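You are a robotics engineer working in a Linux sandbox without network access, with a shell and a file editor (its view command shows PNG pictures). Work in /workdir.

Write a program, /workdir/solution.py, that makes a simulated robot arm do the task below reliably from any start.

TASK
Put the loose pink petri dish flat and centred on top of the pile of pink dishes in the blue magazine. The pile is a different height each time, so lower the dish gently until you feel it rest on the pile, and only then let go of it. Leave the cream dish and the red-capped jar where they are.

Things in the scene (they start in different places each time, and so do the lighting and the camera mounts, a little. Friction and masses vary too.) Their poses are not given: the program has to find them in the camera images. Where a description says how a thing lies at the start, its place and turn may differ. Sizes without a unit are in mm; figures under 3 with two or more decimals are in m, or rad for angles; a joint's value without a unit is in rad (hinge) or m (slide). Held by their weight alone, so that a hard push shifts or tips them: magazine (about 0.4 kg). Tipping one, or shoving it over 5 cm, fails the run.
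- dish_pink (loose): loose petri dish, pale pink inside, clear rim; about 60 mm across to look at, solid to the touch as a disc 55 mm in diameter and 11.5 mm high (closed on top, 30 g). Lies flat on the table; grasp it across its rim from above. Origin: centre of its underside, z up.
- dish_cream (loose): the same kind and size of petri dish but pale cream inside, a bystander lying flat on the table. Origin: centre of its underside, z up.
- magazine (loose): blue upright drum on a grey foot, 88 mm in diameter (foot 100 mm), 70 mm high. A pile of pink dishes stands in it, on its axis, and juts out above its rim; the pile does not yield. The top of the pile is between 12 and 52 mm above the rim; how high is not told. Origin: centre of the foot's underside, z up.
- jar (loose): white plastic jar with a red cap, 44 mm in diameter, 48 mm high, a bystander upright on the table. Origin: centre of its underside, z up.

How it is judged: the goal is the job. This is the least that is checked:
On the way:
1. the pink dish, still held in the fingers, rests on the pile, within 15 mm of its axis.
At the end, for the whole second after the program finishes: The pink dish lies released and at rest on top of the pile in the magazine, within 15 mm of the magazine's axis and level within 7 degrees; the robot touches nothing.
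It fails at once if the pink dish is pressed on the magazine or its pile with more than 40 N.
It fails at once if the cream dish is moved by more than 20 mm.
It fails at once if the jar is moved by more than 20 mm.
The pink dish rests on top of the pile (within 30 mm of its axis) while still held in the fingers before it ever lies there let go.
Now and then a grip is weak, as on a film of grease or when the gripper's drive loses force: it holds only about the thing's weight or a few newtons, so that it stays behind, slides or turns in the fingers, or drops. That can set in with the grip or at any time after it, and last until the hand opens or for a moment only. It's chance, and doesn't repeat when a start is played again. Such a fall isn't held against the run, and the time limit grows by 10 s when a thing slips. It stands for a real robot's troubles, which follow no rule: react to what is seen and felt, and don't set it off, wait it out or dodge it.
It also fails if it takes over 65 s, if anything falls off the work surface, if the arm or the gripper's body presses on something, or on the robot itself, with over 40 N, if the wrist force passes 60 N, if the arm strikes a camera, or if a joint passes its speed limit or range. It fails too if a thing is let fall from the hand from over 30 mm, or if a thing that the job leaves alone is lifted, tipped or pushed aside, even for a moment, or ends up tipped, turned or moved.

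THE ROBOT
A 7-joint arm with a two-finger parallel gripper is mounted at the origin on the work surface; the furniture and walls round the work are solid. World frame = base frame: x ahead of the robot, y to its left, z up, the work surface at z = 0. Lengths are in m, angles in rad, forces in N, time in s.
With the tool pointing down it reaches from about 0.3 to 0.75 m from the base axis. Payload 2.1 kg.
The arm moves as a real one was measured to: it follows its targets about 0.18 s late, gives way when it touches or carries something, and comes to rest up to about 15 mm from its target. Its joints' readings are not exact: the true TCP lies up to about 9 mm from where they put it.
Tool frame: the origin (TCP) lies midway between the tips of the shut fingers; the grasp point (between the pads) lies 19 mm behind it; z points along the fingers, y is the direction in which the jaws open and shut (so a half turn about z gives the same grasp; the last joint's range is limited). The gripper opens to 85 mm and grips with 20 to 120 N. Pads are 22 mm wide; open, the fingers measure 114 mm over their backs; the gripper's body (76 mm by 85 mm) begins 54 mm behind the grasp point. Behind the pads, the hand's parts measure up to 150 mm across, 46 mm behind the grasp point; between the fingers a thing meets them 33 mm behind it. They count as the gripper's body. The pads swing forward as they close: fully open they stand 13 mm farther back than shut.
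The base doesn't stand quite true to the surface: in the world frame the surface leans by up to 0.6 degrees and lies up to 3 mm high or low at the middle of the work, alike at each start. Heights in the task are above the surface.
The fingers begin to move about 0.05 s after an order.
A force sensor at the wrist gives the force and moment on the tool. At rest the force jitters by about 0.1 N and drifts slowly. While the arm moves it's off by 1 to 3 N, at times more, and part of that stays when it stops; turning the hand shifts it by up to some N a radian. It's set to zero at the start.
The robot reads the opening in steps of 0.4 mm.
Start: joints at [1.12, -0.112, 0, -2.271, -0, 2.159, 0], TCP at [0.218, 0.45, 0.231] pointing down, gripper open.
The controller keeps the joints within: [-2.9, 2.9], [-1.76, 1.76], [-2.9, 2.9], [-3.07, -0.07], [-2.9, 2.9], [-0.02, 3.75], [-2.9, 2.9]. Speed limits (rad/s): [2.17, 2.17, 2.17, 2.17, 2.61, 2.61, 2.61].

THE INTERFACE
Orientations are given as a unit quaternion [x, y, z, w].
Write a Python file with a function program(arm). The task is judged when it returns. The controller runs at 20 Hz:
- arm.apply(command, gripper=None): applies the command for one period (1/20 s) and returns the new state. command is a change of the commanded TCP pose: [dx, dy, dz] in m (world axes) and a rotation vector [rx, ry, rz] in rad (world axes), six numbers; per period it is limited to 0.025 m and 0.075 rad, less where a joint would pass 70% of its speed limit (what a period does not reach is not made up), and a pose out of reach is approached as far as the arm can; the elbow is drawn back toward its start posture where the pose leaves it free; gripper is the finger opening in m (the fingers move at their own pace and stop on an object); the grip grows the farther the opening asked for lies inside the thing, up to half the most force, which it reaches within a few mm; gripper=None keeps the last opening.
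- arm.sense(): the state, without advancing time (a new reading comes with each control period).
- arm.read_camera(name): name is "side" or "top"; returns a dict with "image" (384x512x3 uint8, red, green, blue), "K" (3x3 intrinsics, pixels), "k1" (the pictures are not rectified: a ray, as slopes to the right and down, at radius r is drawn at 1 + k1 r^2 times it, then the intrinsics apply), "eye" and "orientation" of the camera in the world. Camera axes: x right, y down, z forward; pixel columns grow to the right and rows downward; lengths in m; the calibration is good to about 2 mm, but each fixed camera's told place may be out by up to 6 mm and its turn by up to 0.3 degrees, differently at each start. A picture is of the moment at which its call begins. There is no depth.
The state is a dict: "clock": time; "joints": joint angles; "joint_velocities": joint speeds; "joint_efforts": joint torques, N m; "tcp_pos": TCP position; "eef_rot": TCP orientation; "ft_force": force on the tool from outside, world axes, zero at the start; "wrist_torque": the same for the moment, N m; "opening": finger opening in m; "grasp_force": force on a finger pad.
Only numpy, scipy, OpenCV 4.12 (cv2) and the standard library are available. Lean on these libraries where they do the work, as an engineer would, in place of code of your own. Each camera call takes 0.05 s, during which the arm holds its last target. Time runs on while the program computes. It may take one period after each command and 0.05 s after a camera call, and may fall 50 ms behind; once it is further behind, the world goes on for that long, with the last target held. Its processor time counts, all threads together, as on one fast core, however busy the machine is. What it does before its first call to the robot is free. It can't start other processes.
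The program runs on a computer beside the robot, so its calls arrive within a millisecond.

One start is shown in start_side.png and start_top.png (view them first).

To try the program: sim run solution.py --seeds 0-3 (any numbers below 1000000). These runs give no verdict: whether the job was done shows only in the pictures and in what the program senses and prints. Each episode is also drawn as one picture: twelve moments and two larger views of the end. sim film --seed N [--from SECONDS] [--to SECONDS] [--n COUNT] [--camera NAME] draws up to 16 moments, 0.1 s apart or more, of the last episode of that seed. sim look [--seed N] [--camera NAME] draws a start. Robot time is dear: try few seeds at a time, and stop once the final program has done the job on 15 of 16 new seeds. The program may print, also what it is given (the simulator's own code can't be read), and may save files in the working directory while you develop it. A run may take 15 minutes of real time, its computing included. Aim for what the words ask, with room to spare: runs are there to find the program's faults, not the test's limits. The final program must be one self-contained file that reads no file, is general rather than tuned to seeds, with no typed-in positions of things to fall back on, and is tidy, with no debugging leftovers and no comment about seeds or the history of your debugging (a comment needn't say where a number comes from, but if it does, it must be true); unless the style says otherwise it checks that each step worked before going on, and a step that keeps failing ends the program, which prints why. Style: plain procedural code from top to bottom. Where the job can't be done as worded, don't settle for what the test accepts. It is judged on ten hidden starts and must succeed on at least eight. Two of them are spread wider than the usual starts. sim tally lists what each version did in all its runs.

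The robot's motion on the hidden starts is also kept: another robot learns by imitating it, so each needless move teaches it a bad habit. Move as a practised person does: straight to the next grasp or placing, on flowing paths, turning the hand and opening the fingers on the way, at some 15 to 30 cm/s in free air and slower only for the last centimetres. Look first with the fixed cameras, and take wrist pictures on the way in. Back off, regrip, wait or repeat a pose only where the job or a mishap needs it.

View /workdir/start_side.png

View /workdir/start_top.png

```bash
cd /workdir; ls -la; sim --help; sim run --help; sim look --help; sim film --help; nproc; python3 -V
```

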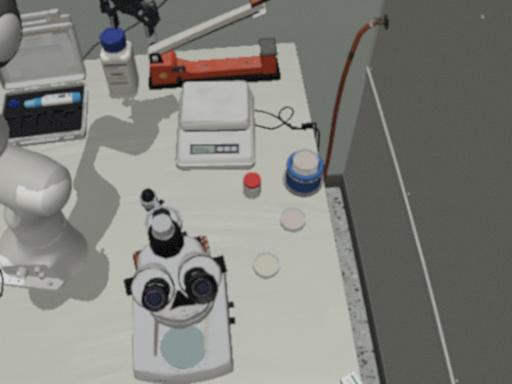

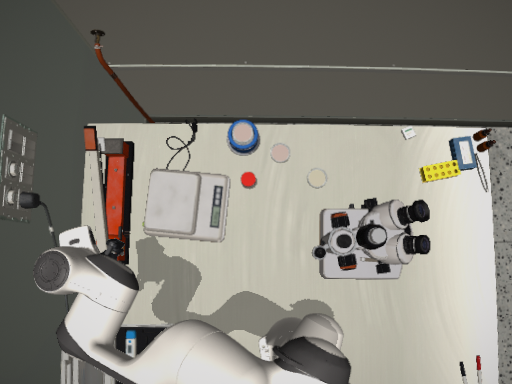

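```text
total 504
drwxr-xr-x  3 agent agent   4096 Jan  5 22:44 .
drwxr-xr-x 23 root  root    4096 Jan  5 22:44 ..
drwxr-xr-x  2 agent agent   4096 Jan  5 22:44 pics
-rw-r--r--  1 agent agent 285550 Jan  1  1970 start_side.png
-rw-r--r--  1 agent agent 213113 Jan  1  1970 start_top.png
usage: sim [-h] {run,look,film,tally} ...

positional arguments:
  {run,look,film,tally}

options:
  -h, --help            show this help message and exit
usage: sim run [-h] [--seeds SEEDS] [--film] program

positional arguments:
  program

options:
  -h, --help     show this help message and exit
  --seeds SEEDS
  --film
usage: sim look [-h] [--seed SEED] [--camera CAMERA]

options:
  -h, --help       show this help message and exit
  --seed SEED
  --camera CAMERA
usage: sim film [-h] [--seed SEED] [--from START] [--to STOP] [--n N]
                [--camera CAMERA]

options:
  -h, --help       show this help message and exit
  --seed SEED
  --from START
  --to STOP
  --n N
  --camera CAMERA
4
Python 3.13.15
```

```bash
cd /workdir; mkdir -p data; cat > cap.py <<'E'
import numpy as np, pickle, time
def program(arm):
    d={'s':arm.sense()}
    for n in ('top','side'):
        d[n]=[arm.read_camera(n) for i in range(3)]
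        c=d[n][0]
        print(n,{k:np.round(v,4).tolist() for k,v in c.items() if k!='image'})
    print(d['s'])
    pickle.dump(d,open('/workdir/data/c_%d.pkl'%(int(abs(d['top'][0]['eye'][0])*1e7)),'wb'))
E
sim run cap.py --seeds 0-3; ls data pics; sim look --seed 5; sim tally
```

```text
seed 0: ran (1.6 s)
  peaks (forces smoothed over 0.04 s; joint_speed as a share of its limit): {'wrist_N': 0.05, 'joint_speed': 0.0}
  printed:
    top {'K': [[462.4272, 0.0, 260.9265], [0.0, 462.4272, 182.1757], [0.0, 0.0, 1.0]], 'k1': -0.1061, 'eye': [0.2859, 0.1029, 1.3409], 'orientation': [0.7064, -0.7044, 0.0506, -0.0483]}
    side {'K': [[566.7079, 0.0, 250.8949], [0.0, 566.7079, 198.3098], [0.0, 0.0, 1.0]], 'k1': -0.1956, 'eye': [0.3921, -0.5863, 1.1677], 'orientation': [0.9633, -0.0596, 0.0061, -0.2618]}
    {'clock': 0.0, 'joints': array([ 1.11997033e+00, -1.12284552e-01,  5.72425112e-05, -2.26992491e+00,
            9.37747427e-08,  2.15915378e+00,  5.64268523e-05]), 'joint_velocities': array([-0.00316211, -0.00151205, -0.00253895, -0.00035062,  0.00158568,
            0.00505883,  0.00040428]), 'joint_efforts': array([ -0.16734903, -25.87602149,  -0.25527898,  22.30377485,
             0.57642104,   2.41907258,   0.18442331]), 'tcp_pos': array([0.2180188 , 0.4504469 , 0.23205014]), 'eef_rot': array([ 8.47262641e-01,  5.31173648e-01,  6.42792459e-04, -3.99296705e-04]), 'ft_force': array([0., 0., 0.]), 'wrist_torque': array([-0.0014874 , -0.0009621 , -0.00223728]), 'grasp_force': 0.0, 'opening': 0.085428}
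seed 1: ran (1.6 s)
  peaks (forces smoothed over 0.04 s; joint_speed as a share of its limit): {'wrist_N': 0.05, 'joint_speed': 0.0}
  printed:
    top {'K': [[462.4272, 0.0, 260.9265], [0.0, 462.4272, 182.1757], [0.0, 0.0, 1.0]], 'k1': -0.1061, 'eye': [0.2857, 0.0922, 1.3365], 'orientation': [-0.6993, 0.7125, -0.0433, 0.0384]}
    side {'K': [[566.7079, 0.0, 250.8949], [0.0, 566.7079, 198.3098], [0.0, 0.0, 1.0]], 'k1': -0.1956, 'eye': [0.4099, -0.5813, 1.1908], 'orientation': [0.9674, -0.0422, 0.0048, -0.2496]}
    {'clock': 0.0, 'joints': array([ 1.12000648e+00, -1.12251423e-01,  6.82875170e-06, -2.26996089e+00,
            1.03055784e-05,  2.15924939e+00, -1.50253732e-05]), 'joint_velocities': array([-0.00271268, -0.00037063,  0.00332486,  0.00230824,  0.00197148,
            0.00272589,  0.00128481]), 'joint_efforts': array([ -0.16201406, -25.83632426,  -0.23619507,  22.35102997,
             0.61178284,   2.4343191 ,   0.18380176]), 'tcp_pos': array([0.21802644, 0.45045229, 0.23202569]), 'eef_rot': array([ 8.47248864e-01,  5.31195603e-01,  6.50280466e-04, -4.12302214e-04]), 'ft_force': array([0., 0., 0.]), 'wrist_torque': array([ 0.00220777, -0.00505128,  0.00149447]), 'grasp_force': 0.0, 'opening': 0.085428}
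seed 2: ran (1.6 s)
  peaks (forces smoothed over 0.04 s; joint_speed as a share of its limit): {'wrist_N': 0.05, 'joint_speed': 0.0}
  printed:
    top {'K': [[462.4272, 0.0, 260.9265], [0.0, 462.4272, 182.1757], [0.0, 0.0, 1.0]], 'k1': -0.1061, 'eye': [0.2721, 0.0847, 1.3654], 'orientation': [-0.695, 0.7158, -0.0468, 0.0493]}
    side {'K': [[566.7079, 0.0, 250.8949], [0.0, 566.7079, 198.3098], [0.0, 0.0, 1.0]], 'k1': -0.1956, 'eye': [0.4149, -0.5863, 1.1858], 'orientation': [0.9617, -0.0519, 0.0078, -0.2689]}
    {'clock': 0.0, 'joints': array([ 1.12005513e+00, -1.12250186e-01,  3.00786795e-05, -2.26992828e+00,
           -2.90242646e-05,  2.15927840e+00,  9.06613859e-06]), 'joint_velocities': array([ 0.00182727,  0.00085565,  0.00184832, -0.00259127,  0.00159207,
            0.00115766,  0.00033475]), 'joint_efforts': array([ -0.16806518, -25.87276182,  -0.29552574,  22.30334184,
             0.58729652,   2.42176678,   0.14148447]), 'tcp_pos': array([0.21801039, 0.45048432, 0.23204244]), 'eef_rot': array([ 8.47230391e-01,  5.31225023e-01,  6.85222561e-04, -4.13401318e-04]), 'ft_force': array([0., 0., 0.]), 'wrist_torque': array([ 0.00055602,  0.00290079, -0.00157988]), 'grasp_force': 0.0, 'opening': 0.085428}
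seed 3: ran (1.6 s)
  peaks (forces smoothed over 0.04 s; joint_speed as a share of its limit): {'wrist_N': 0.05, 'joint_speed': 0.0}
  printed:
    top {'K': [[462.4272, 0.0, 260.9265], [0.0, 462.4272, 182.1757], [0.0, 0.0, 1.0]], 'k1': -0.1061, 'eye': [0.2874, 0.0843, 1.3602], 'orientation': [-0.7013, 0.7102, -0.0427, 0.0441]}
    side {'K': [[566.7079, 0.0, 250.8949], [0.0, 566.7079, 198.3098], [0.0, 0.0, 1.0]], 'k1': -0.1956, 'eye': [0.3918, -0.5888, 1.1827], 'orientation': [0.9637, -0.0428, 0.0168, -0.2631]}
    {'clock': 0.0, 'joints': array([ 1.12002007e+00, -1.12256690e-01, -6.02727569e-06, -2.26993239e+00,
            5.89590371e-05,  2.15923035e+00,  2.04651202e-05]), 'joint_velocities': array([ 2.22963222e-04,  1.46223212e-03, -6.00081279e-04, -1.87567362e-03,
            1.03037142e-04, -1.47711566e-03, -6.60550145e-05]), 'joint_efforts': array([ -0.12776213, -25.85580973,  -0.27480024,  22.26708823,
             0.58626447,   2.44480805,   0.19208674]), 'tcp_pos': array([0.21802104, 0.450463  , 0.23203958]), 'eef_rot': array([ 8.47265231e-01,  5.31169486e-01,  6.45373005e-04, -4.33987760e-04]), 'ft_force': array([0., 0., 0.]), 'wrist_torque': array([-0.00146937, -0.00204269, -0.00312362]), 'grasp_force': 0.0, 'opening': 0.085428}
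4 run
data:
c_2721329.pkl
c_2856900.pkl
c_2859402.pkl
c_2873529.pkl

pics:
picture: /workdir/pics/look_1.png
version 1, cap.py: 4 runs, on seeds 0-3; peak wrist force 0 N, highest fall 0 mm, largest shift of a thing to be left alone 0 mm
The program as it stands hasn't run.
```

```bash
cd /workdir; sim run cap.py --seeds 4-15 >/dev/null; cat > mont.py <<'E'
import pickle,glob,os,cv2,numpy as np
fs=sorted(glob.glob('data/c_*.pkl'),key=os.path.getmtime)
D=[pickle.load(open(f,'rb')) for f in fs]
for n,(x0,x1,y0,y1) in {'top':(130,450,90,300),'side':(100,400,90,384)}.items():
    t=[d[n][0]['image'][y0:y1,x0:x1,::-1] for d in D]
    m=np.vstack([np.hstack(t[i:i+4]) for i in range(0,16,4)])
    cv2.imwrite(f'pics/m_{n}.png',cv2.resize(m,None,fx=1.4,fy=1.4,interpolation=cv2.INTER_CUBIC))
E
python3 mont.py
```

View /workdir/pics/m_top.png

View /workdir/pics/m_side.png

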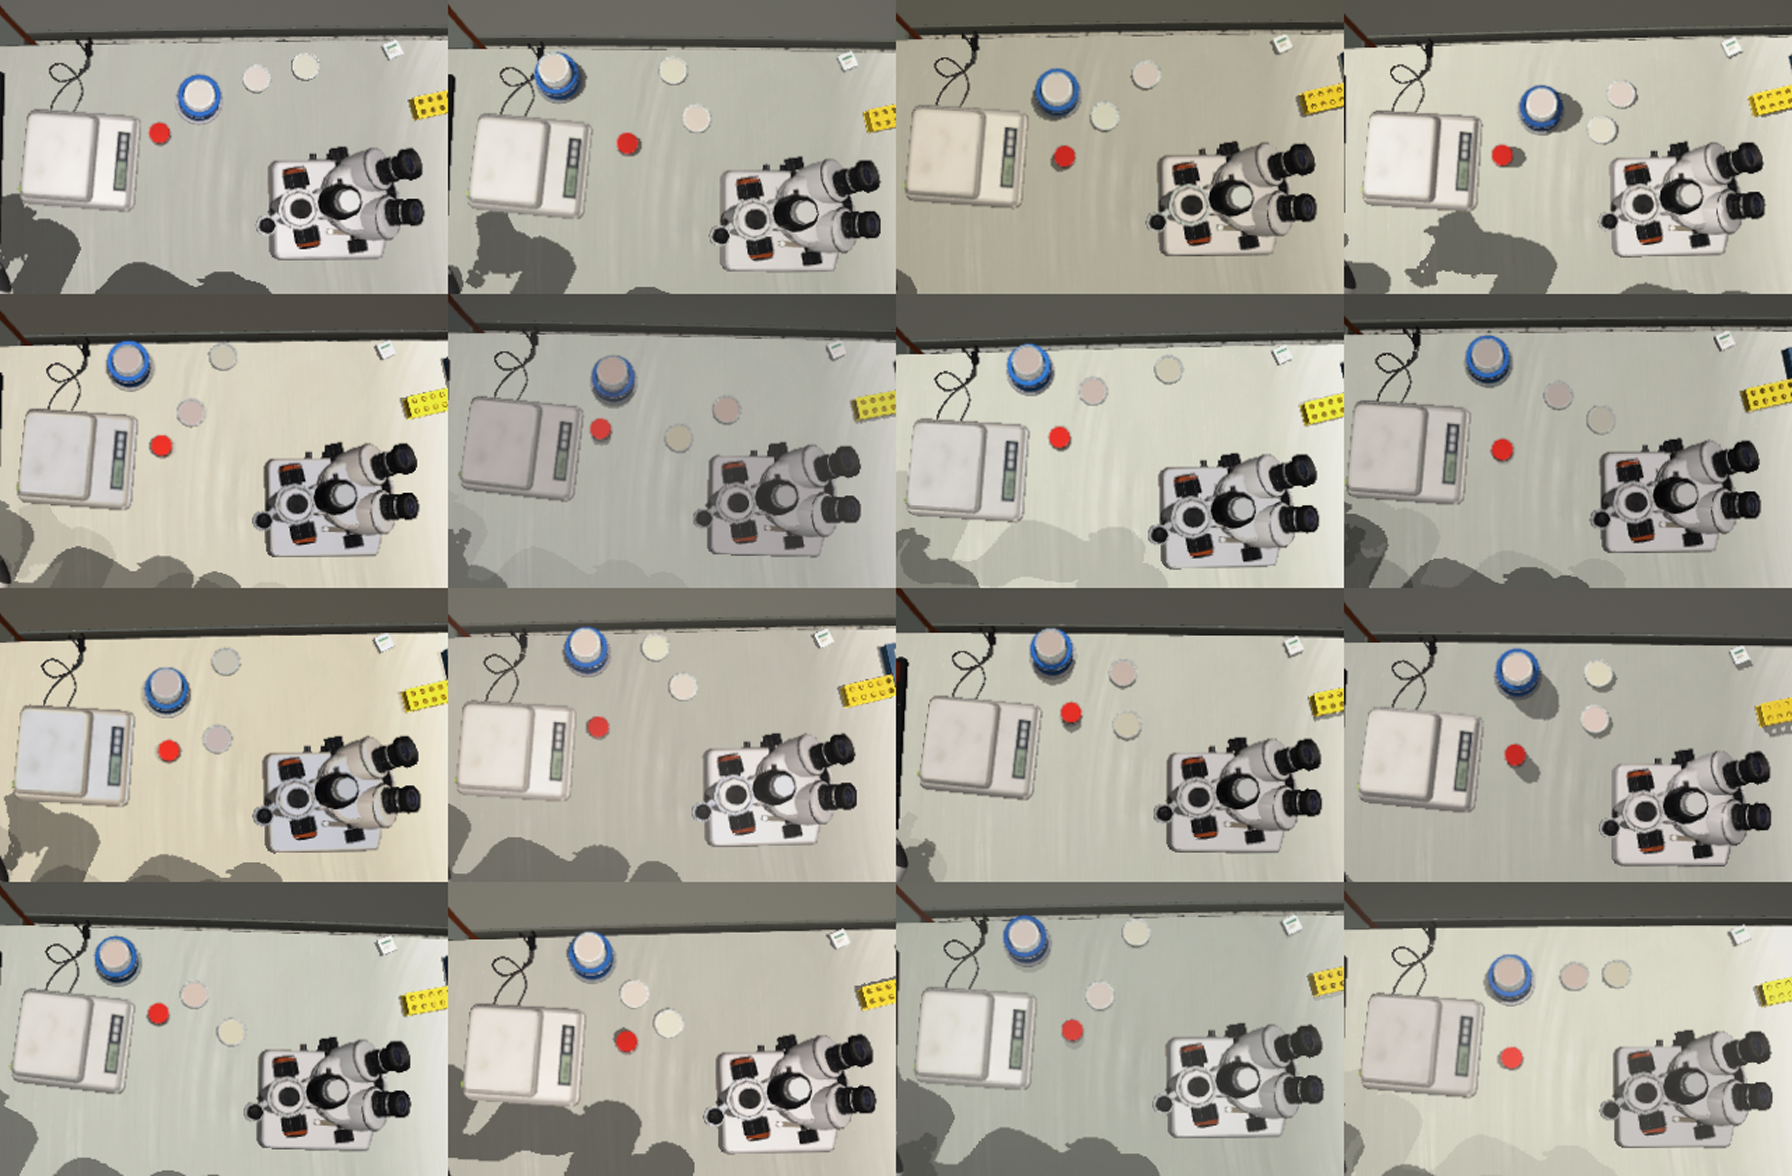

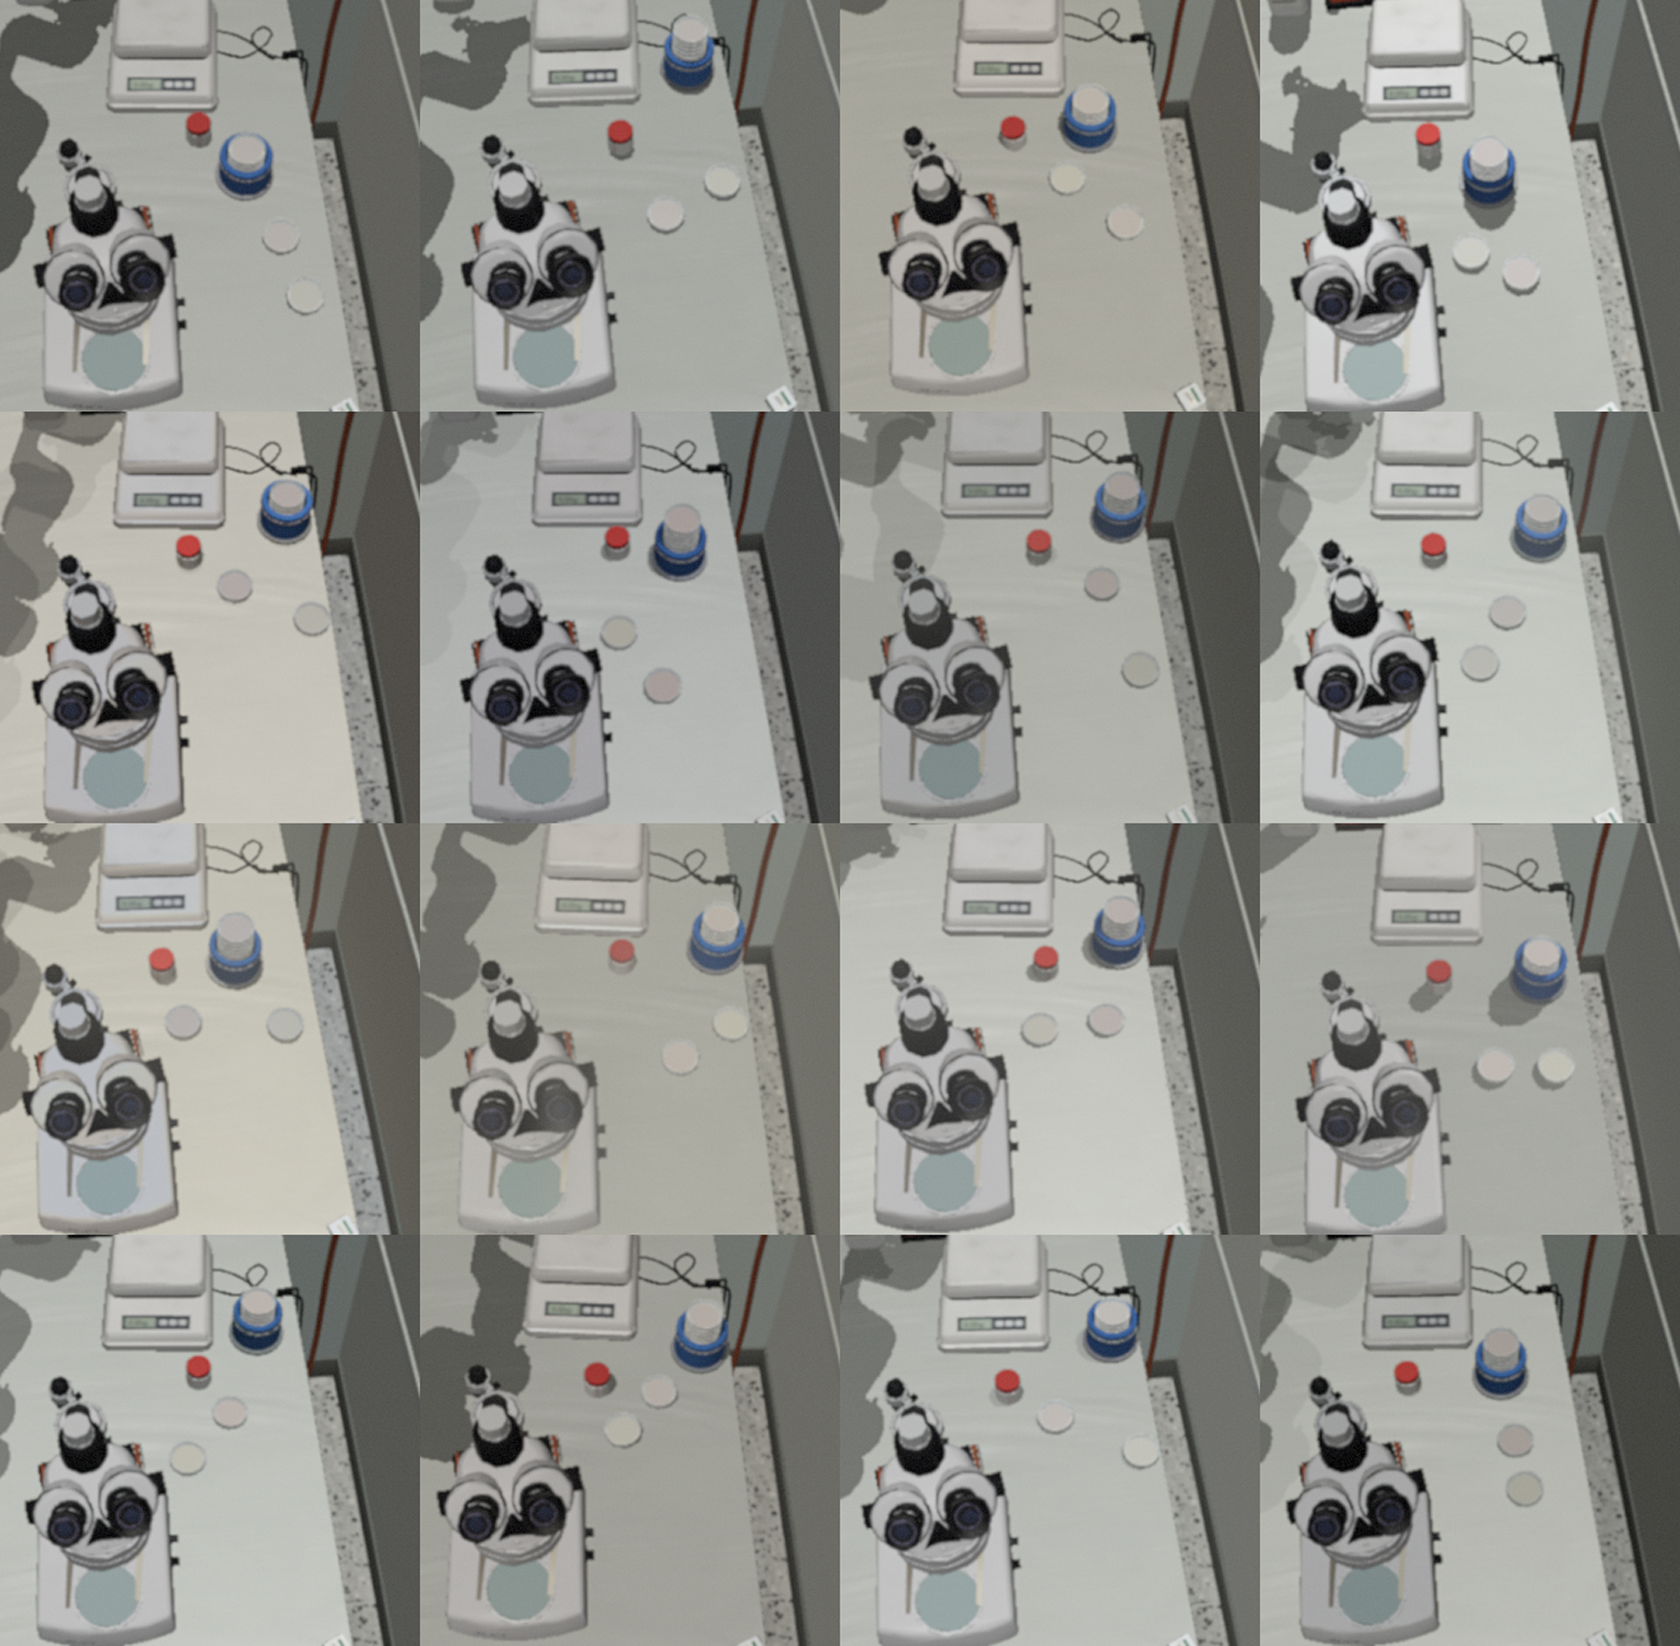

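```bash
cd /workdir; cat > common.py <<'E'
import pickle,glob,os,cv2,numpy as np
from scipy.spatial.transform import Rotation as R
fs=sorted(glob.glob('data/c_*.pkl'),key=os.path.getmtime)
D=[pickle.load(open(f,'rb')) for f in fs]
def project(cam,P):
    p=(np.asarray(P)-cam['eye'])@R.from_quat(cam['orientation']).as_matrix()
    s=p[...,:2]/p[...,2:]
    s=s*(1+cam['k1']*(s**2).sum(-1,keepdims=True))
    K=np.asarray(cam['K'])
    return s*[K[0,0],K[1,1]]+K[:2,2]
def plane(cam,z,x0=.2,x1=.85,y0=-.35,y1=.5,res=.001):
    X,Y=np.meshgrid(np.arange(x1,x0,-res),np.arange(y1,y0,-res),indexing='ij')
    uv=project(cam,np.stack([X,Y,0*X+z],-1)).astype(np.float32)
    return cv2.remap(cam['image'],uv,None,cv2.INTER_CUBIC)
E
cat > v1.py <<'E'
from common import *
a=[]
for n in('top','side'):
    im=plane(D[0][n][0],0).copy()
    for x in np.arange(.2,.86,.1):
        r=int((.85-x)*1000);cv2.line(im,(0,r),(850,r),(0,200,0),1);cv2.putText(im,'%.1f'%x,(0,r),0,.5,(255,0,0))
    for y in np.arange(-.3,.5,.1):
        c=int((.5-y)*1000);cv2.line(im,(c,0),(c,650),(0,200,0),1);cv2.putText(im,'%.1f'%y,(c,15),0,.5,(255,0,0))
    a.append(im)
cv2.imwrite('pics/a.png',np.hstack(a)[...,::-1])
rows=[]
for i in (0,1,5,8):
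    r=[]
    for n in('top','side'):
        c=D[i][n][0];u,v=project(c,[.58,.06,0]).astype(int)
        r.append(cv2.resize(c['image'][v-(45 if n=='top' else 70):v+(45 if n=='top' else 20),u-70:u+70],None,fx=6,fy=6,interpolation=cv2.INTER_NEAREST))
    rows.append(np.hstack(r))
cv2.imwrite('pics/b.png',np.vstack(rows)[...,::-1])
for n in('top','side'): print(np.std(D[0][n][0]['image'].astype(float)-D[0][n][1]['image']))
E
python3 v1.py
```

View /workdir/pics/a.png

View /workdir/pics/b.png

```text
0.6301703288260048
2.2612422443856577
```

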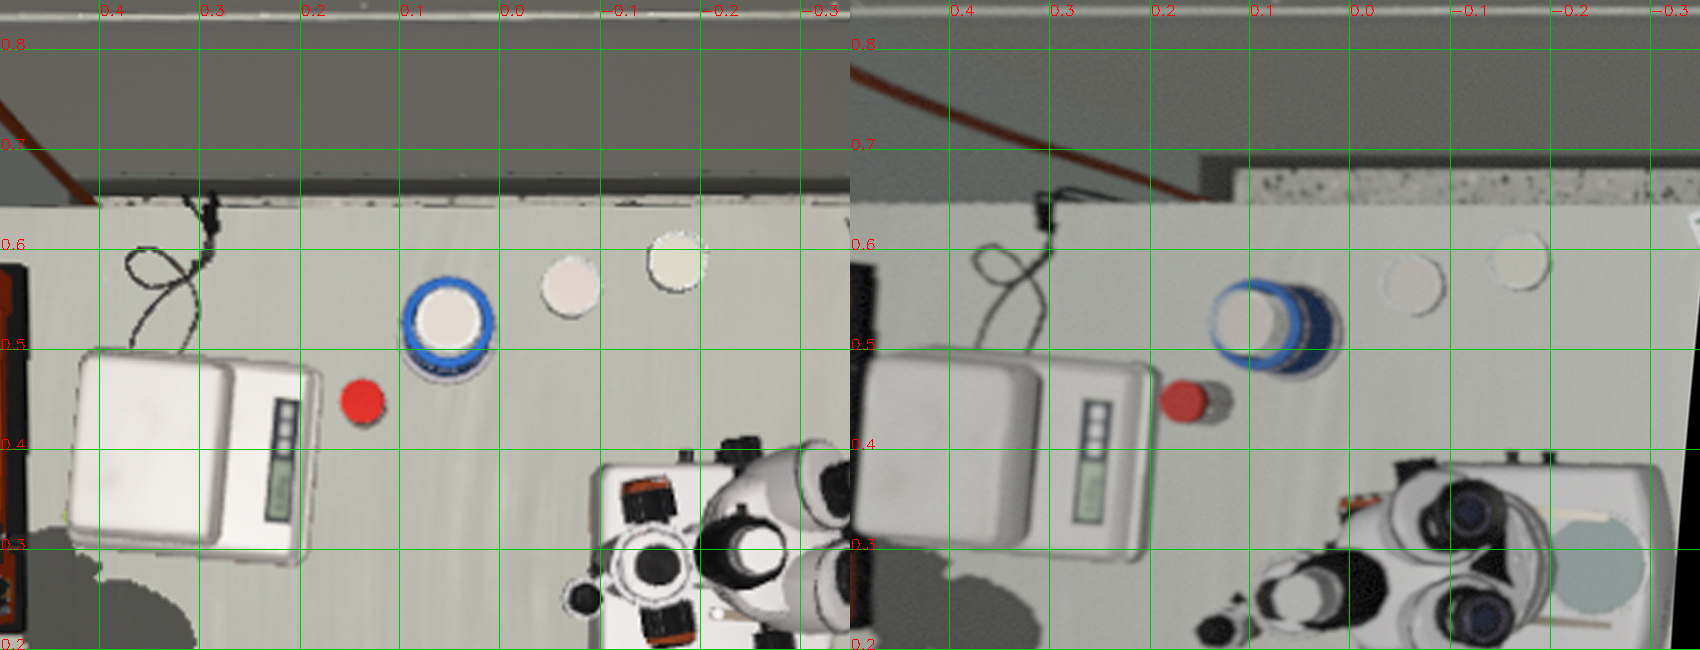

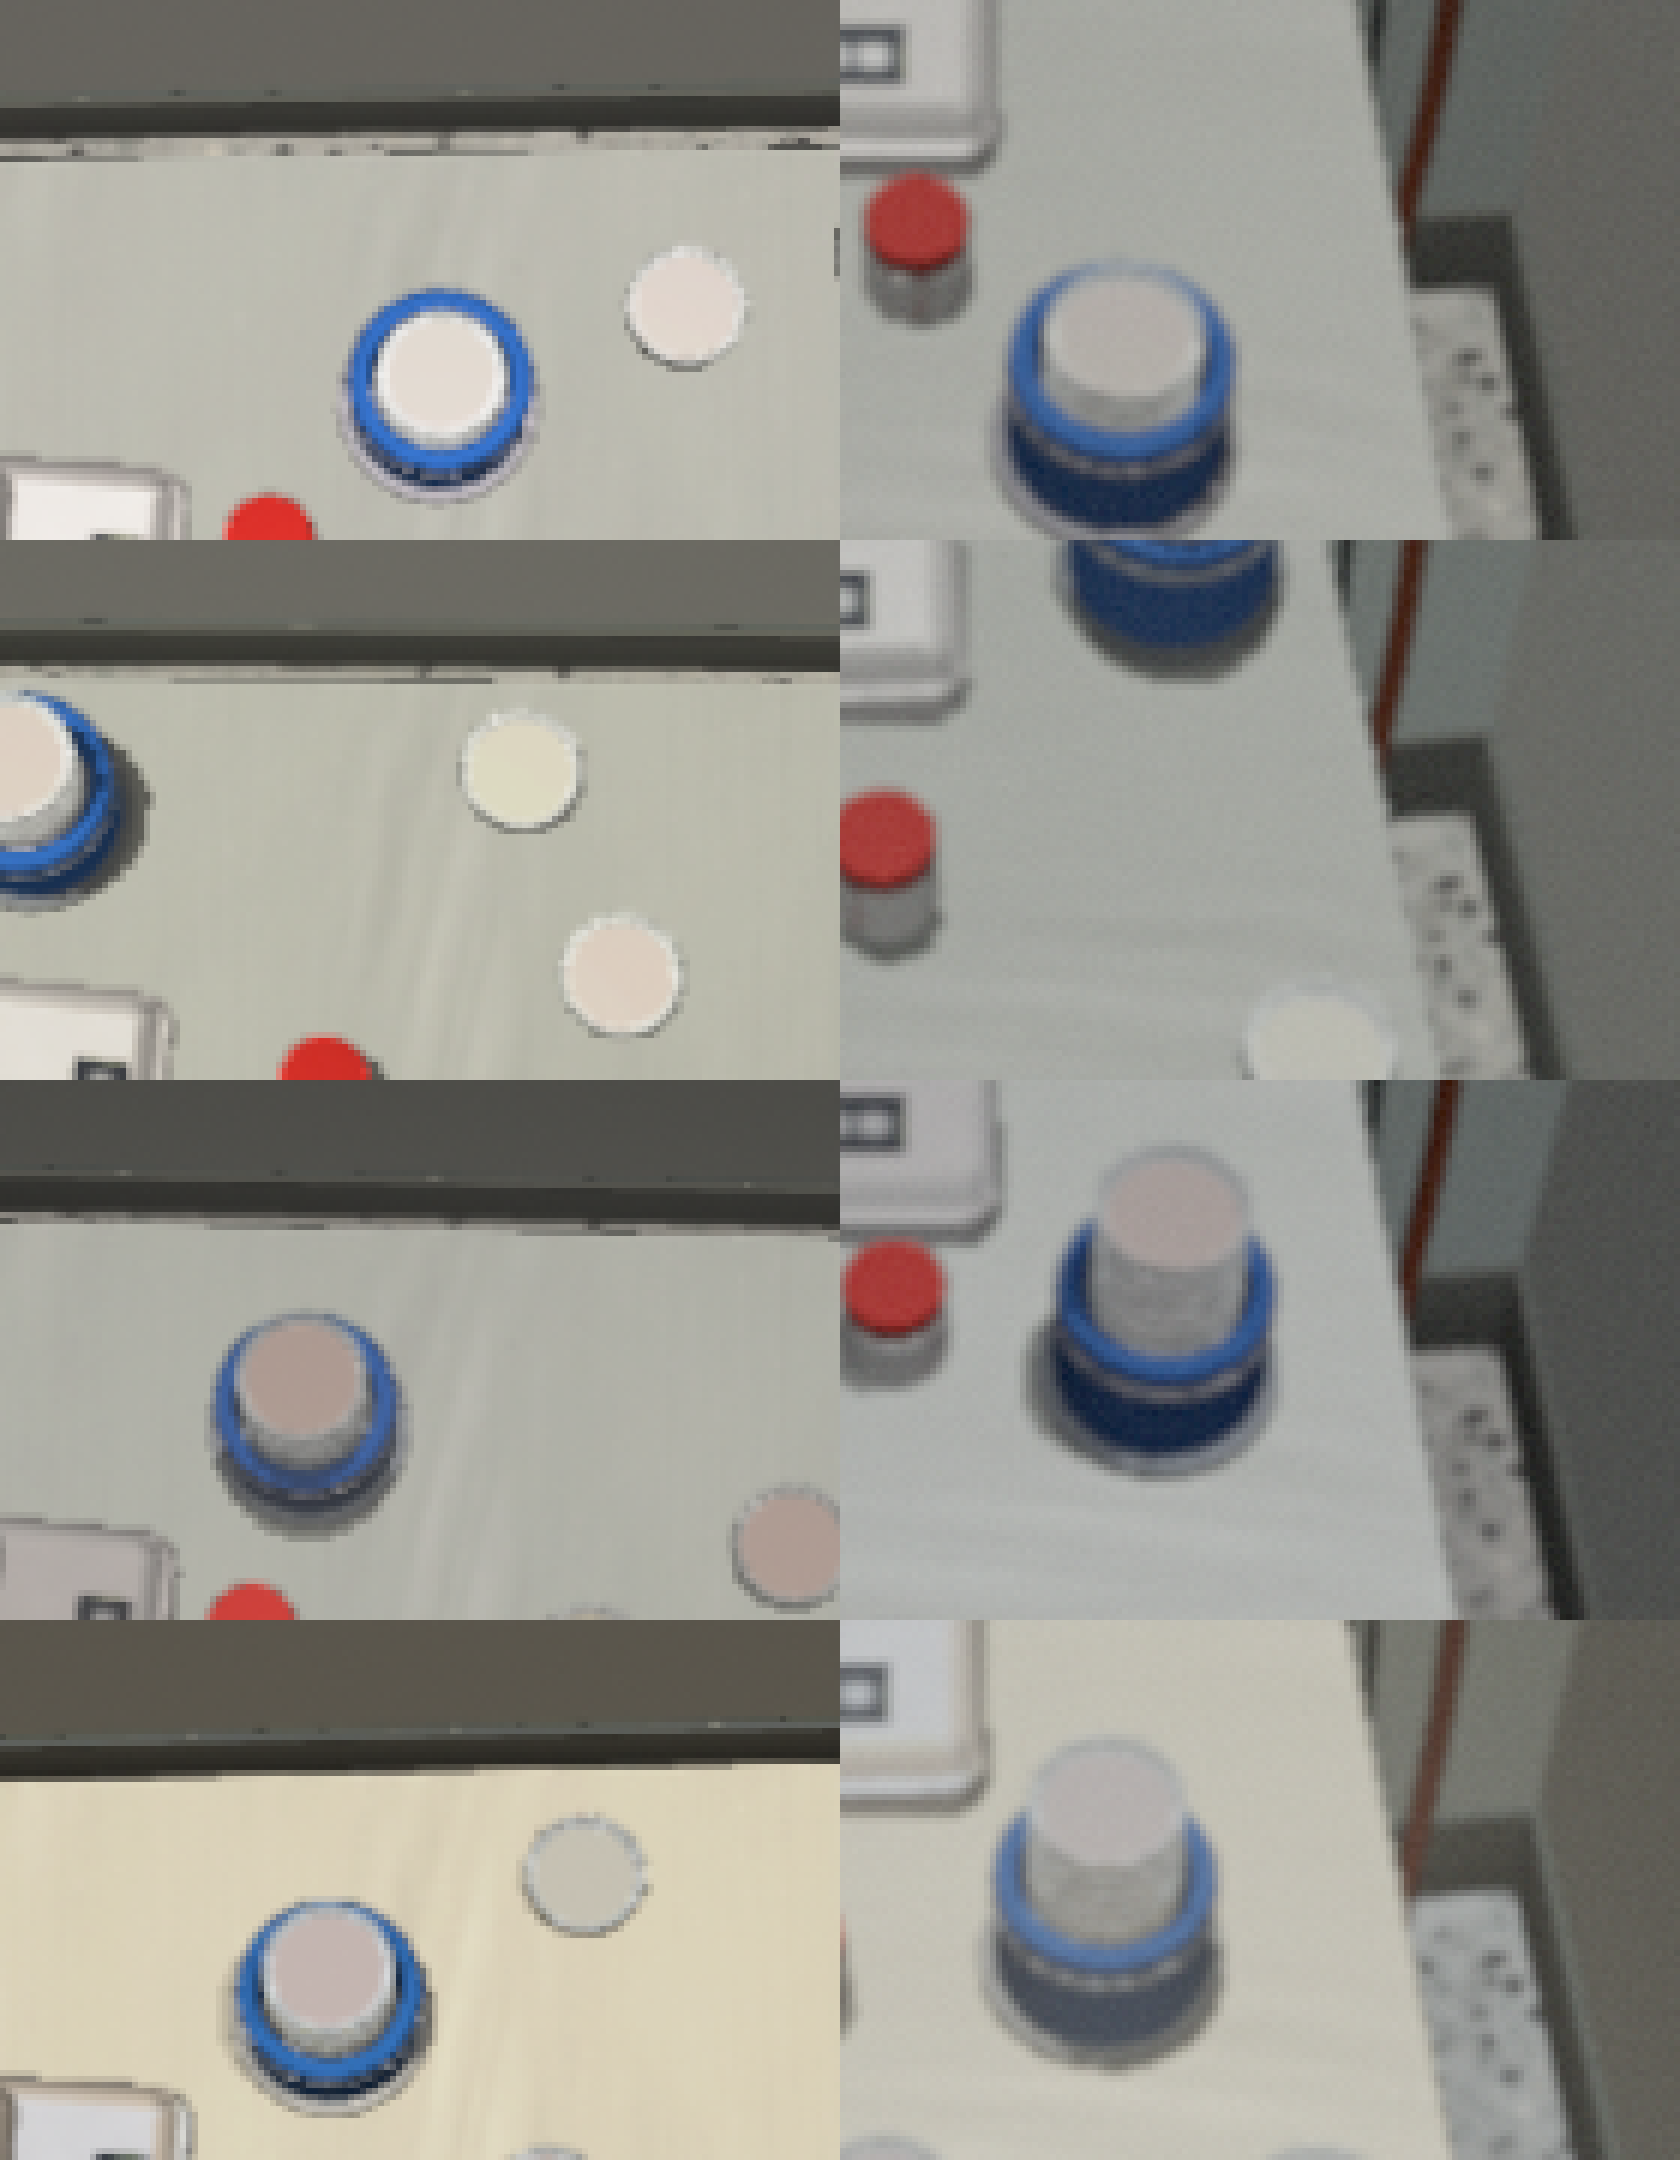

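```bash
cd /workdir; cat > v2.py <<'E'
from common import *
t=[]
for d in D:
    for n in('top','side'):
        im=plane(d[n][0],.01,.36,.68,-.25,.35,.002).astype(np.float32)
        im=cv2.GaussianBlur(im,(0,0),1.)
        L=np.log(im+10)
        p=L[...,0]-1.5*L[...,1]+.5*L[...,2]
        p-=np.median(p)
        t.append(np.clip(100+p*1300,0,255).astype(np.uint8))
cv2.imwrite('pics/a.png',np.vstack([np.hstack(t[i:i+4]) for i in range(0,32,4)]))
E
python3 v2.py
```

View /workdir/pics/a.png

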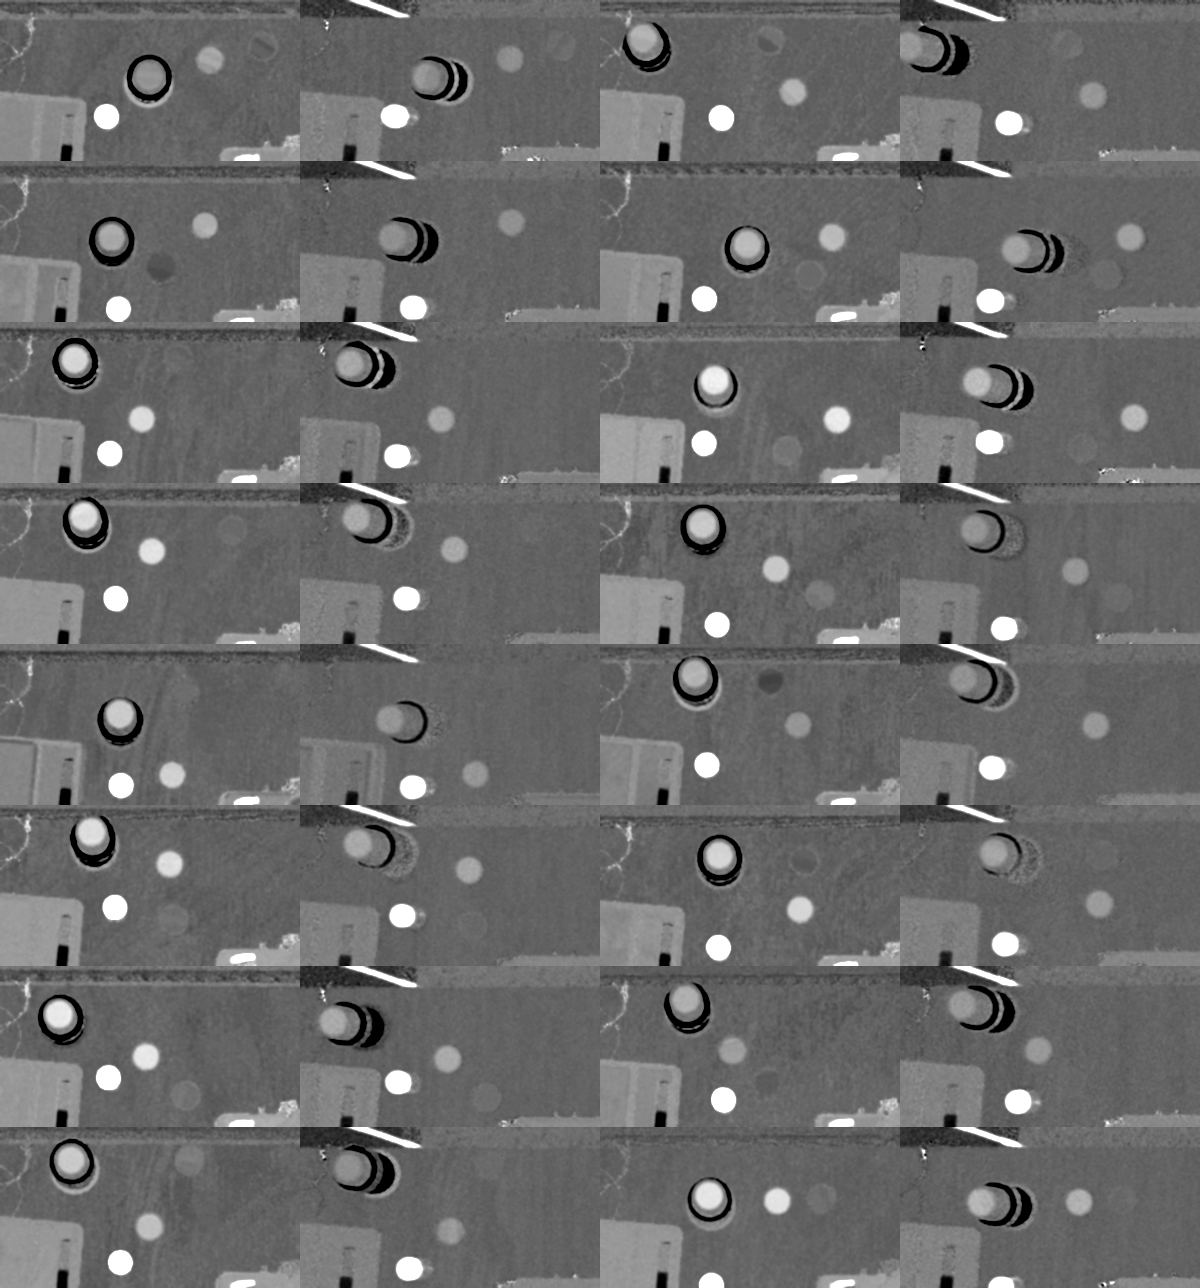

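```bash
cd /workdir; cat > per.py <<'E'
import cv2, numpy as np
from scipy.spatial.transform import Rotation
CELL=.002
def project(cam, points):
    local = (np.asarray(points) - cam["eye"]) @ Rotation.from_quat(cam["orientation"]).as_matrix()
    slope = local[..., :2] / local[..., 2:]
    slope = slope * (1 + cam["k1"] * (slope ** 2).sum(-1, keepdims=True))
    K = np.asarray(cam["K"])
    return slope * [K[0, 0], K[1, 1]] + K[:2, 2]
def plan_view(cam, z, centre, half):
    hx, hy = np.broadcast_to(half, 2)
    xy = np.stack(np.meshgrid(centre[0] + np.arange(-hx, hx, CELL), centre[1] + np.arange(-hy, hy, CELL), indexing="ij"), -1)
    pixels = project(cam, np.dstack([xy, np.full(xy.shape[:2], z)])).astype(np.float32)
    view = cv2.remap(cam["image"].astype(np.float32), pixels, None, cv2.INTER_LINEAR, borderMode=cv2.BORDER_REPLICATE)
    return np.log(cv2.GaussianBlur(view, (0, 0), 1.0) + 10), xy
PINK=np.float32([1,-1.5,.5])/.004; BLUE=np.float32([-1,0,1])/.05; RED=np.float32([1,-1,0])/.08; GREY=np.float32([1,1,1])/.03
def circle_scores(view, colour, radius, signed=True):
    ch=view@colour
    g=cv2.Sobel(ch,-1,0,1,scale=1/8)+1j*cv2.Sobel(ch,-1,1,0,scale=1/8)
    g=g/np.sqrt(1+abs(g)**2)
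    n=int(radius/CELL)+3
    i,j=np.mgrid[-n:n+1,-n:n+1]
    w=np.exp(-.5*((np.hypot(i,j)-radius/CELL)/.8)**2); w/=w.sum()
    u=-np.exp(1j*np.arctan2(j,i))
    if not signed: g,u=g*g,u*u
    return cv2.filter2D(g.real,-1,w*u.real)+cv2.filter2D(g.imag,-1,w*u.imag)
def peak(s,xy):
    i,j=np.unravel_index(s[1:-1,1:-1].argmax(),s[1:-1,1:-1].shape); i+=1;j+=1
    off=[.5*(a-c)/min(a-2*b+c,-1e-6) for a,b,c in (s[i-1:i+2,j],s[i,j-1:j+2])]
    return xy[i,j]+CELL*np.clip(off,-1,1), s[i,j]
def find(cam,colour,radius,z,centre,half,avoid=(),signed=True):
    v,xy=plan_view(cam,z,centre,half)
    s=circle_scores(v,colour,radius,signed)
    for p,r in avoid:
        e=np.asarray(cam['eye']);q=(e+(p-e)*(z-e[2])/(p[2]-e[2]))[:2]
        s[np.linalg.norm(xy-q,axis=-1)<r]=0
    return peak(s,xy)
E
cat > v3.py <<'E'
from common import D
from per import *
import time
np.set_printoptions(precision=1,suppress=True,linewidth=200)
C=(.5,.05);H=(.2,.4)
for k,d in enumerate(D):
    o={}
    for n in('top','side'):
        c=d[n][0];t=time.process_time()
        m,sm=find(c,BLUE,.044,.07,C,H) if n=='top' else find(c,BLUE,.044,.07,m,.06)
        j,sj=find(c,RED,.022,.048,C,H)
        av=[(np.r_[m,.1],.05),(np.r_[j,.048],.03)]
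        p,sp=find(c,PINK,.026,.011,C,H,av)
        av+=[(np.r_[p,.01],.04),(np.r_[m,.03],.05)]
        _,sp2=find(c,PINK,.026,.011,C,H,av)
        cr,sc=find(c,GREY,.029,.008,C,H,av,False)
        _,sc2=find(c,GREY,.029,.008,C,H,av+[(np.r_[cr,.01],.04)],False)
        t=time.process_time()-t
        q,sq=find(c,PINK,.026,.1,m,.06)
        e=np.array(c['eye']);dirn=(q-e[:2])/(.1-e[2]); h=.1+(m-q)@dirn/(dirn@dirn)
        rp=max((find(c,PINK,r,.011,p,.05)[1],r) for r in np.arange(.022,.03,.0005))[1]
        rm=max((find(c,BLUE,r,.07,m,.07)[1],r) for r in np.arange(.04,.048,.0005))[1]
        o[n]=np.r_[m,j,p,cr]*1e3
        print(k,n,o[n],'m%.2f j%.2f p%.2f/%.2f c%.2f/%.2f pile %.2f h%.1f'%(sm,sj,sp,sp2,sc,sc2,sq,h*1e3),(q+dirn*(h-.1)-m)*1e3,'%.4f %.4f t%.3f'%(rp,rm,t))
    print('      diff',o['side']-o['top'])
E
python3 v3.py
```

```text
0 top [ 515.1   53.9  443.2  136.2  560.2  -68.9  344.9 -145.8] m0.96 j0.94 p0.90/0.60 c0.74/0.72 pile 0.83 h95.6 [0.  0.3] 0.0265 0.0435 t0.165
0 side [ 518.2   54.9  446.5  136.2  562.9  -69.8  344.5 -121.7] m0.81 j0.88 p0.84/0.74 c0.73/0.53 pile 0.81 h84.4 [-1.6  0.3] 0.0260 0.0440 t0.131
      diff [ 3.2  1.   3.2 -0.1  2.8 -0.9 -0.4 24.1]
1 top [580.6 253.  440.4 107.8 496.6 -35.1 602.6  12.4] m0.80 j0.95 p0.93/0.51 c0.80/0.76 pile 0.91 h110.2 [-0.2  0.4] 0.0260 0.0440 t0.147
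1 side [ 571.1  252.1  433.2  109.2  490.   -35.9  338.  -117.8] m0.66 j0.89 p0.88/0.78 c0.70/0.65 pile 0.82 h113.6 [-0.2  0.1] 0.0265 0.0445 t0.137
      diff [  -9.5   -1.    -7.2    1.4   -6.6   -0.8 -264.6 -130.2]
2 top [512.9 125.8 381.9 113.6 551.4 -58.9 468.5  28.3] m0.95 j0.94 p0.93/0.55 c0.77/0.75 pile 0.96 h102.7 [ 0.1 -0.5] 0.0250 0.0435 t0.166
2 side [ 519.2  114.2  388.1  101.9  558.1  -72.6  336.  -131.1] m0.71 j0.89 p0.85/0.77 c0.70/0.62 pile 0.80 h91.8 [ 0.7 -0.1] 0.0260 0.0445 t0.130
      diff [   6.3  -11.6    6.3  -11.8    6.7  -13.7 -132.5 -159.4]
3 top [ 496.7   57.8  401.3  140.3  528.1 -113.1  454.3  -68. ] m0.94 j0.94 p0.94/0.58 c0.75/0.75 pile 0.94 h112.6 [0.1 0.5] 0.0260 0.0440 t0.146
3 side [ 496.2   62.6  401.5  144.7  528.4 -110.1  338.1 -116.8] m0.64 j0.89 p0.91/0.84 c0.68/0.60 pile 0.88 h104.7 [ 0.4 -0.1] 0.0265 0.0440 t0.133
      diff [  -0.5    4.9    0.1    4.4    0.3    3.  -116.1  -48.9]
4 top [ 588.1  195.5  413.6  130.2  486.5   67.3  349.5 -139.8] m0.95 j0.95 p0.97/0.60 c0.73/0.68 pile 0.98 h84.0 [-0.   0.1] 0.0255 0.0435 t0.139
4 side [586.9 198.4 412.8 131.7 486.2  68.1 610.3   2.6] m0.82 j0.89 p0.92/0.58 c0.65/0.56 pile 0.90 h83.4 [-0.4  0.1] 0.0255 0.0445 t0.134
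      diff [ -1.2   2.8  -0.9   1.5  -0.3   0.8 260.8 142.4]
5 top [ 540.9  117.6  433.4  140.7  485.2 -123.4  350.5 -141.3] m0.81 j0.92 p0.98/0.49 c0.75/0.60 pile 0.98 h118.6 [-0.  0.] 0.0260 0.0440 t0.160
5 side [ 544.9  122.3  439.1  147.   489.1 -117.7  343.9 -114.7] m0.65 j0.88 p0.95/0.78 c0.71/0.70 pile 0.94 h121.7 [ 0.3 -0.1] 0.0260 0.0435 t0.131
      diff [ 4.   4.7  5.7  6.4  3.9  5.7 -6.6 26.6]
6 top [ 592.2  176.3  444.8  118.6  544.3   47.2  339.3 -139.4] m0.92 j0.94 p0.98/0.61 c0.79/0.72 pile 0.98 h101.2 [-0.1  0.4] 0.0255 0.0440 t0.146
6 side [ 594.1  171.8  448.1  114.7  547.7   41.9  593.5 -113.3] m0.65 j0.85 p0.93/0.77 c0.69/0.67 pile 0.91 h106.6 [-0.4  0.1] 0.0260 0.0440 t0.131
      diff [  1.9  -4.5   3.3  -3.9   3.4  -5.3 254.2  26. ]
7 top [ 579.1  142.9  394.1  116.   508.8   -1.   347.8 -144.6] m0.93 j0.95 p0.96/0.56 c0.76/0.57 pile 0.97 h95.4 [-0.   0.2] 0.0260 0.0435 t0.150
7 side [ 574.1  144.5  389.9  117.5  504.3   -0.7  336.5 -105.8] m0.67 j0.88 p0.89/0.84 c0.72/0.69 pile 0.82 h92.4 [ 0.2 -0.1] 0.0260 0.0440 t0.128
      diff [ -5.1   1.6  -4.2   1.4  -4.6   0.3 -11.2  38.7]
8 top [ 518.8  110.   393.9  108.5  418.7    6.6  349.4 -145. ] m0.93 j0.95 p0.96/0.59 c0.75/0.63 pile 0.97 h114.9 [-0.  0.] 0.0255 0.0440 t0.141
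8 side [519.2 103.1 395.3 102.2 420.6  -0.8 587.7 -19.1] m0.64 j0.83 p0.87/0.64 c0.67/0.59 pile 0.85 h116.3 [ 0.1 -0. ] 0.0255 0.0430 t0.122
      diff [  0.4  -6.9   1.4  -6.3   1.9  -7.3 238.2 125.9]
9 top [599.  157.  434.5 135.9 518.5 -45.5 610.3   9.3] m0.91 j0.92 p0.88/0.47 c0.81/0.75 pile 0.95 h101.4 [ 0.1 -0.4] 0.0250 0.0440 t0.148
9 side [595.9 162.2 432.4 142.6 517.8 -41.2 607.9  21.2] m0.62 j0.75 p0.89/0.57 c0.75/0.60 pile 0.83 h101.8 [ 0. -0.] 0.0260 0.0445 t0.128
      diff [-3.1  5.3 -2.1  6.7 -0.7  4.3 -2.4 11.9]
10 top [ 601.3  162.   469.7  120.1  562.4   11.4  358.4 -137.4] m0.86 j0.94 p0.97/0.63 c0.74/0.65 pile 0.97 h104.8 [-0.   0.2] 0.0260 0.0445 t0.147
10 side [587.8 163.  457.8 121.5 550.8  12.1 440.5  10.4] m0.62 j0.83 p0.92/0.63 c0.67/0.60 pile 0.90 h109.6 [-0.6  0.1] 0.0260 0.0440 t0.126
      diff [-13.5   1.  -12.    1.4 -11.6   0.6  82.1 147.8]
11 top [562.6 111.1 391.9 113.2 471.6 -49.4 571.7 -58.1] m0.92 j0.93 p0.97/0.61 c0.78/0.76 pile 0.97 h89.6 [ 0. -0.] 0.0255 0.0435 t0.147
11 side [572.6 114.5 402.2 116.6 482.8 -48.5 582.  -51.3] m0.71 j0.83 p0.89/0.67 c0.80/0.72 pile 0.87 h86.7 [ 0.5 -0.1] 0.0265 0.0445 t0.143
      diff [10.   3.4 10.3  3.4 11.2  0.9 10.3  6.9]
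12 top [ 564.8  224.   452.   132.7  499.    58.9  348.4 -135.2] m0.93 j0.94 p0.97/0.58 c0.75/0.56 pile 0.98 h95.3 [ 0.1 -0.2] 0.0260 0.0435 t0.136
12 side [558.2 221.3 447.1 129.7 494.5  55.  417.4 -17.7] m0.63 j0.88 p0.93/0.57 c0.65/0.57 pile 0.90 h94.7 [ 0.1 -0. ] 0.0260 0.0440 t0.120
      diff [ -6.6  -2.7  -4.9  -3.   -4.5  -3.9  69.  117.4]
13 top [589.8 172.9 409.  103.4 511.2  85.9 448.4  14.9] m0.87 j0.94 p0.88/0.72 c0.86/0.72 pile 0.93 h105.3 [-0.  0.] 0.0260 0.0445 t0.148
13 side [588.5 160.5 410.1  91.9 512.1  73.3 447.5  11.1] m0.63 j0.90 p0.87/0.56 c0.73/0.61 pile 0.83 h106.3 [-0.4  0.1] 0.0260 0.0440 t0.140
      diff [ -1.3 -12.4   1.1 -11.5   0.9 -12.6  -0.9  -3.8]
14 top [597.3 201.7 406.3 109.3 481.2  52.  616.2 -29.5] m0.94 j0.92 p0.95/0.51 c0.81/0.76 pile 0.96 h86.8 [-0.1  0.1] 0.0265 0.0435 t0.155
14 side [ 588.8  200.4  398.   108.2  472.6   48.8  319.8 -118.4] m0.76 j0.89 p0.84/0.69 c0.62/0.61 pile 0.79 h83.6 [-0.3  0.1] 0.0265 0.0445 t0.146
      diff [  -8.5   -1.3   -8.3   -1.1   -8.6   -3.2 -296.3  -88.9]
15 top [ 523.9  129.1  361.7  126.6  532.7   -3.7  351.1 -136.6] m0.93 j0.91 p0.98/0.51 c0.74/0.70 pile 0.98 h106.2 [ 0.1 -0.3] 0.0255 0.0435 t0.146
15 side [521.5 125.2 360.3 123.8 530.6  -7.9 536.7 -89.7] m0.63 j0.89 p0.95/0.62 c0.72/0.60 pile 0.92 h104.1 [ 0.7 -0.1] 0.0255 0.0435 t0.131
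      diff [ -2.3  -3.9  -1.3  -2.8  -2.1  -4.2 185.5  46.9]
```

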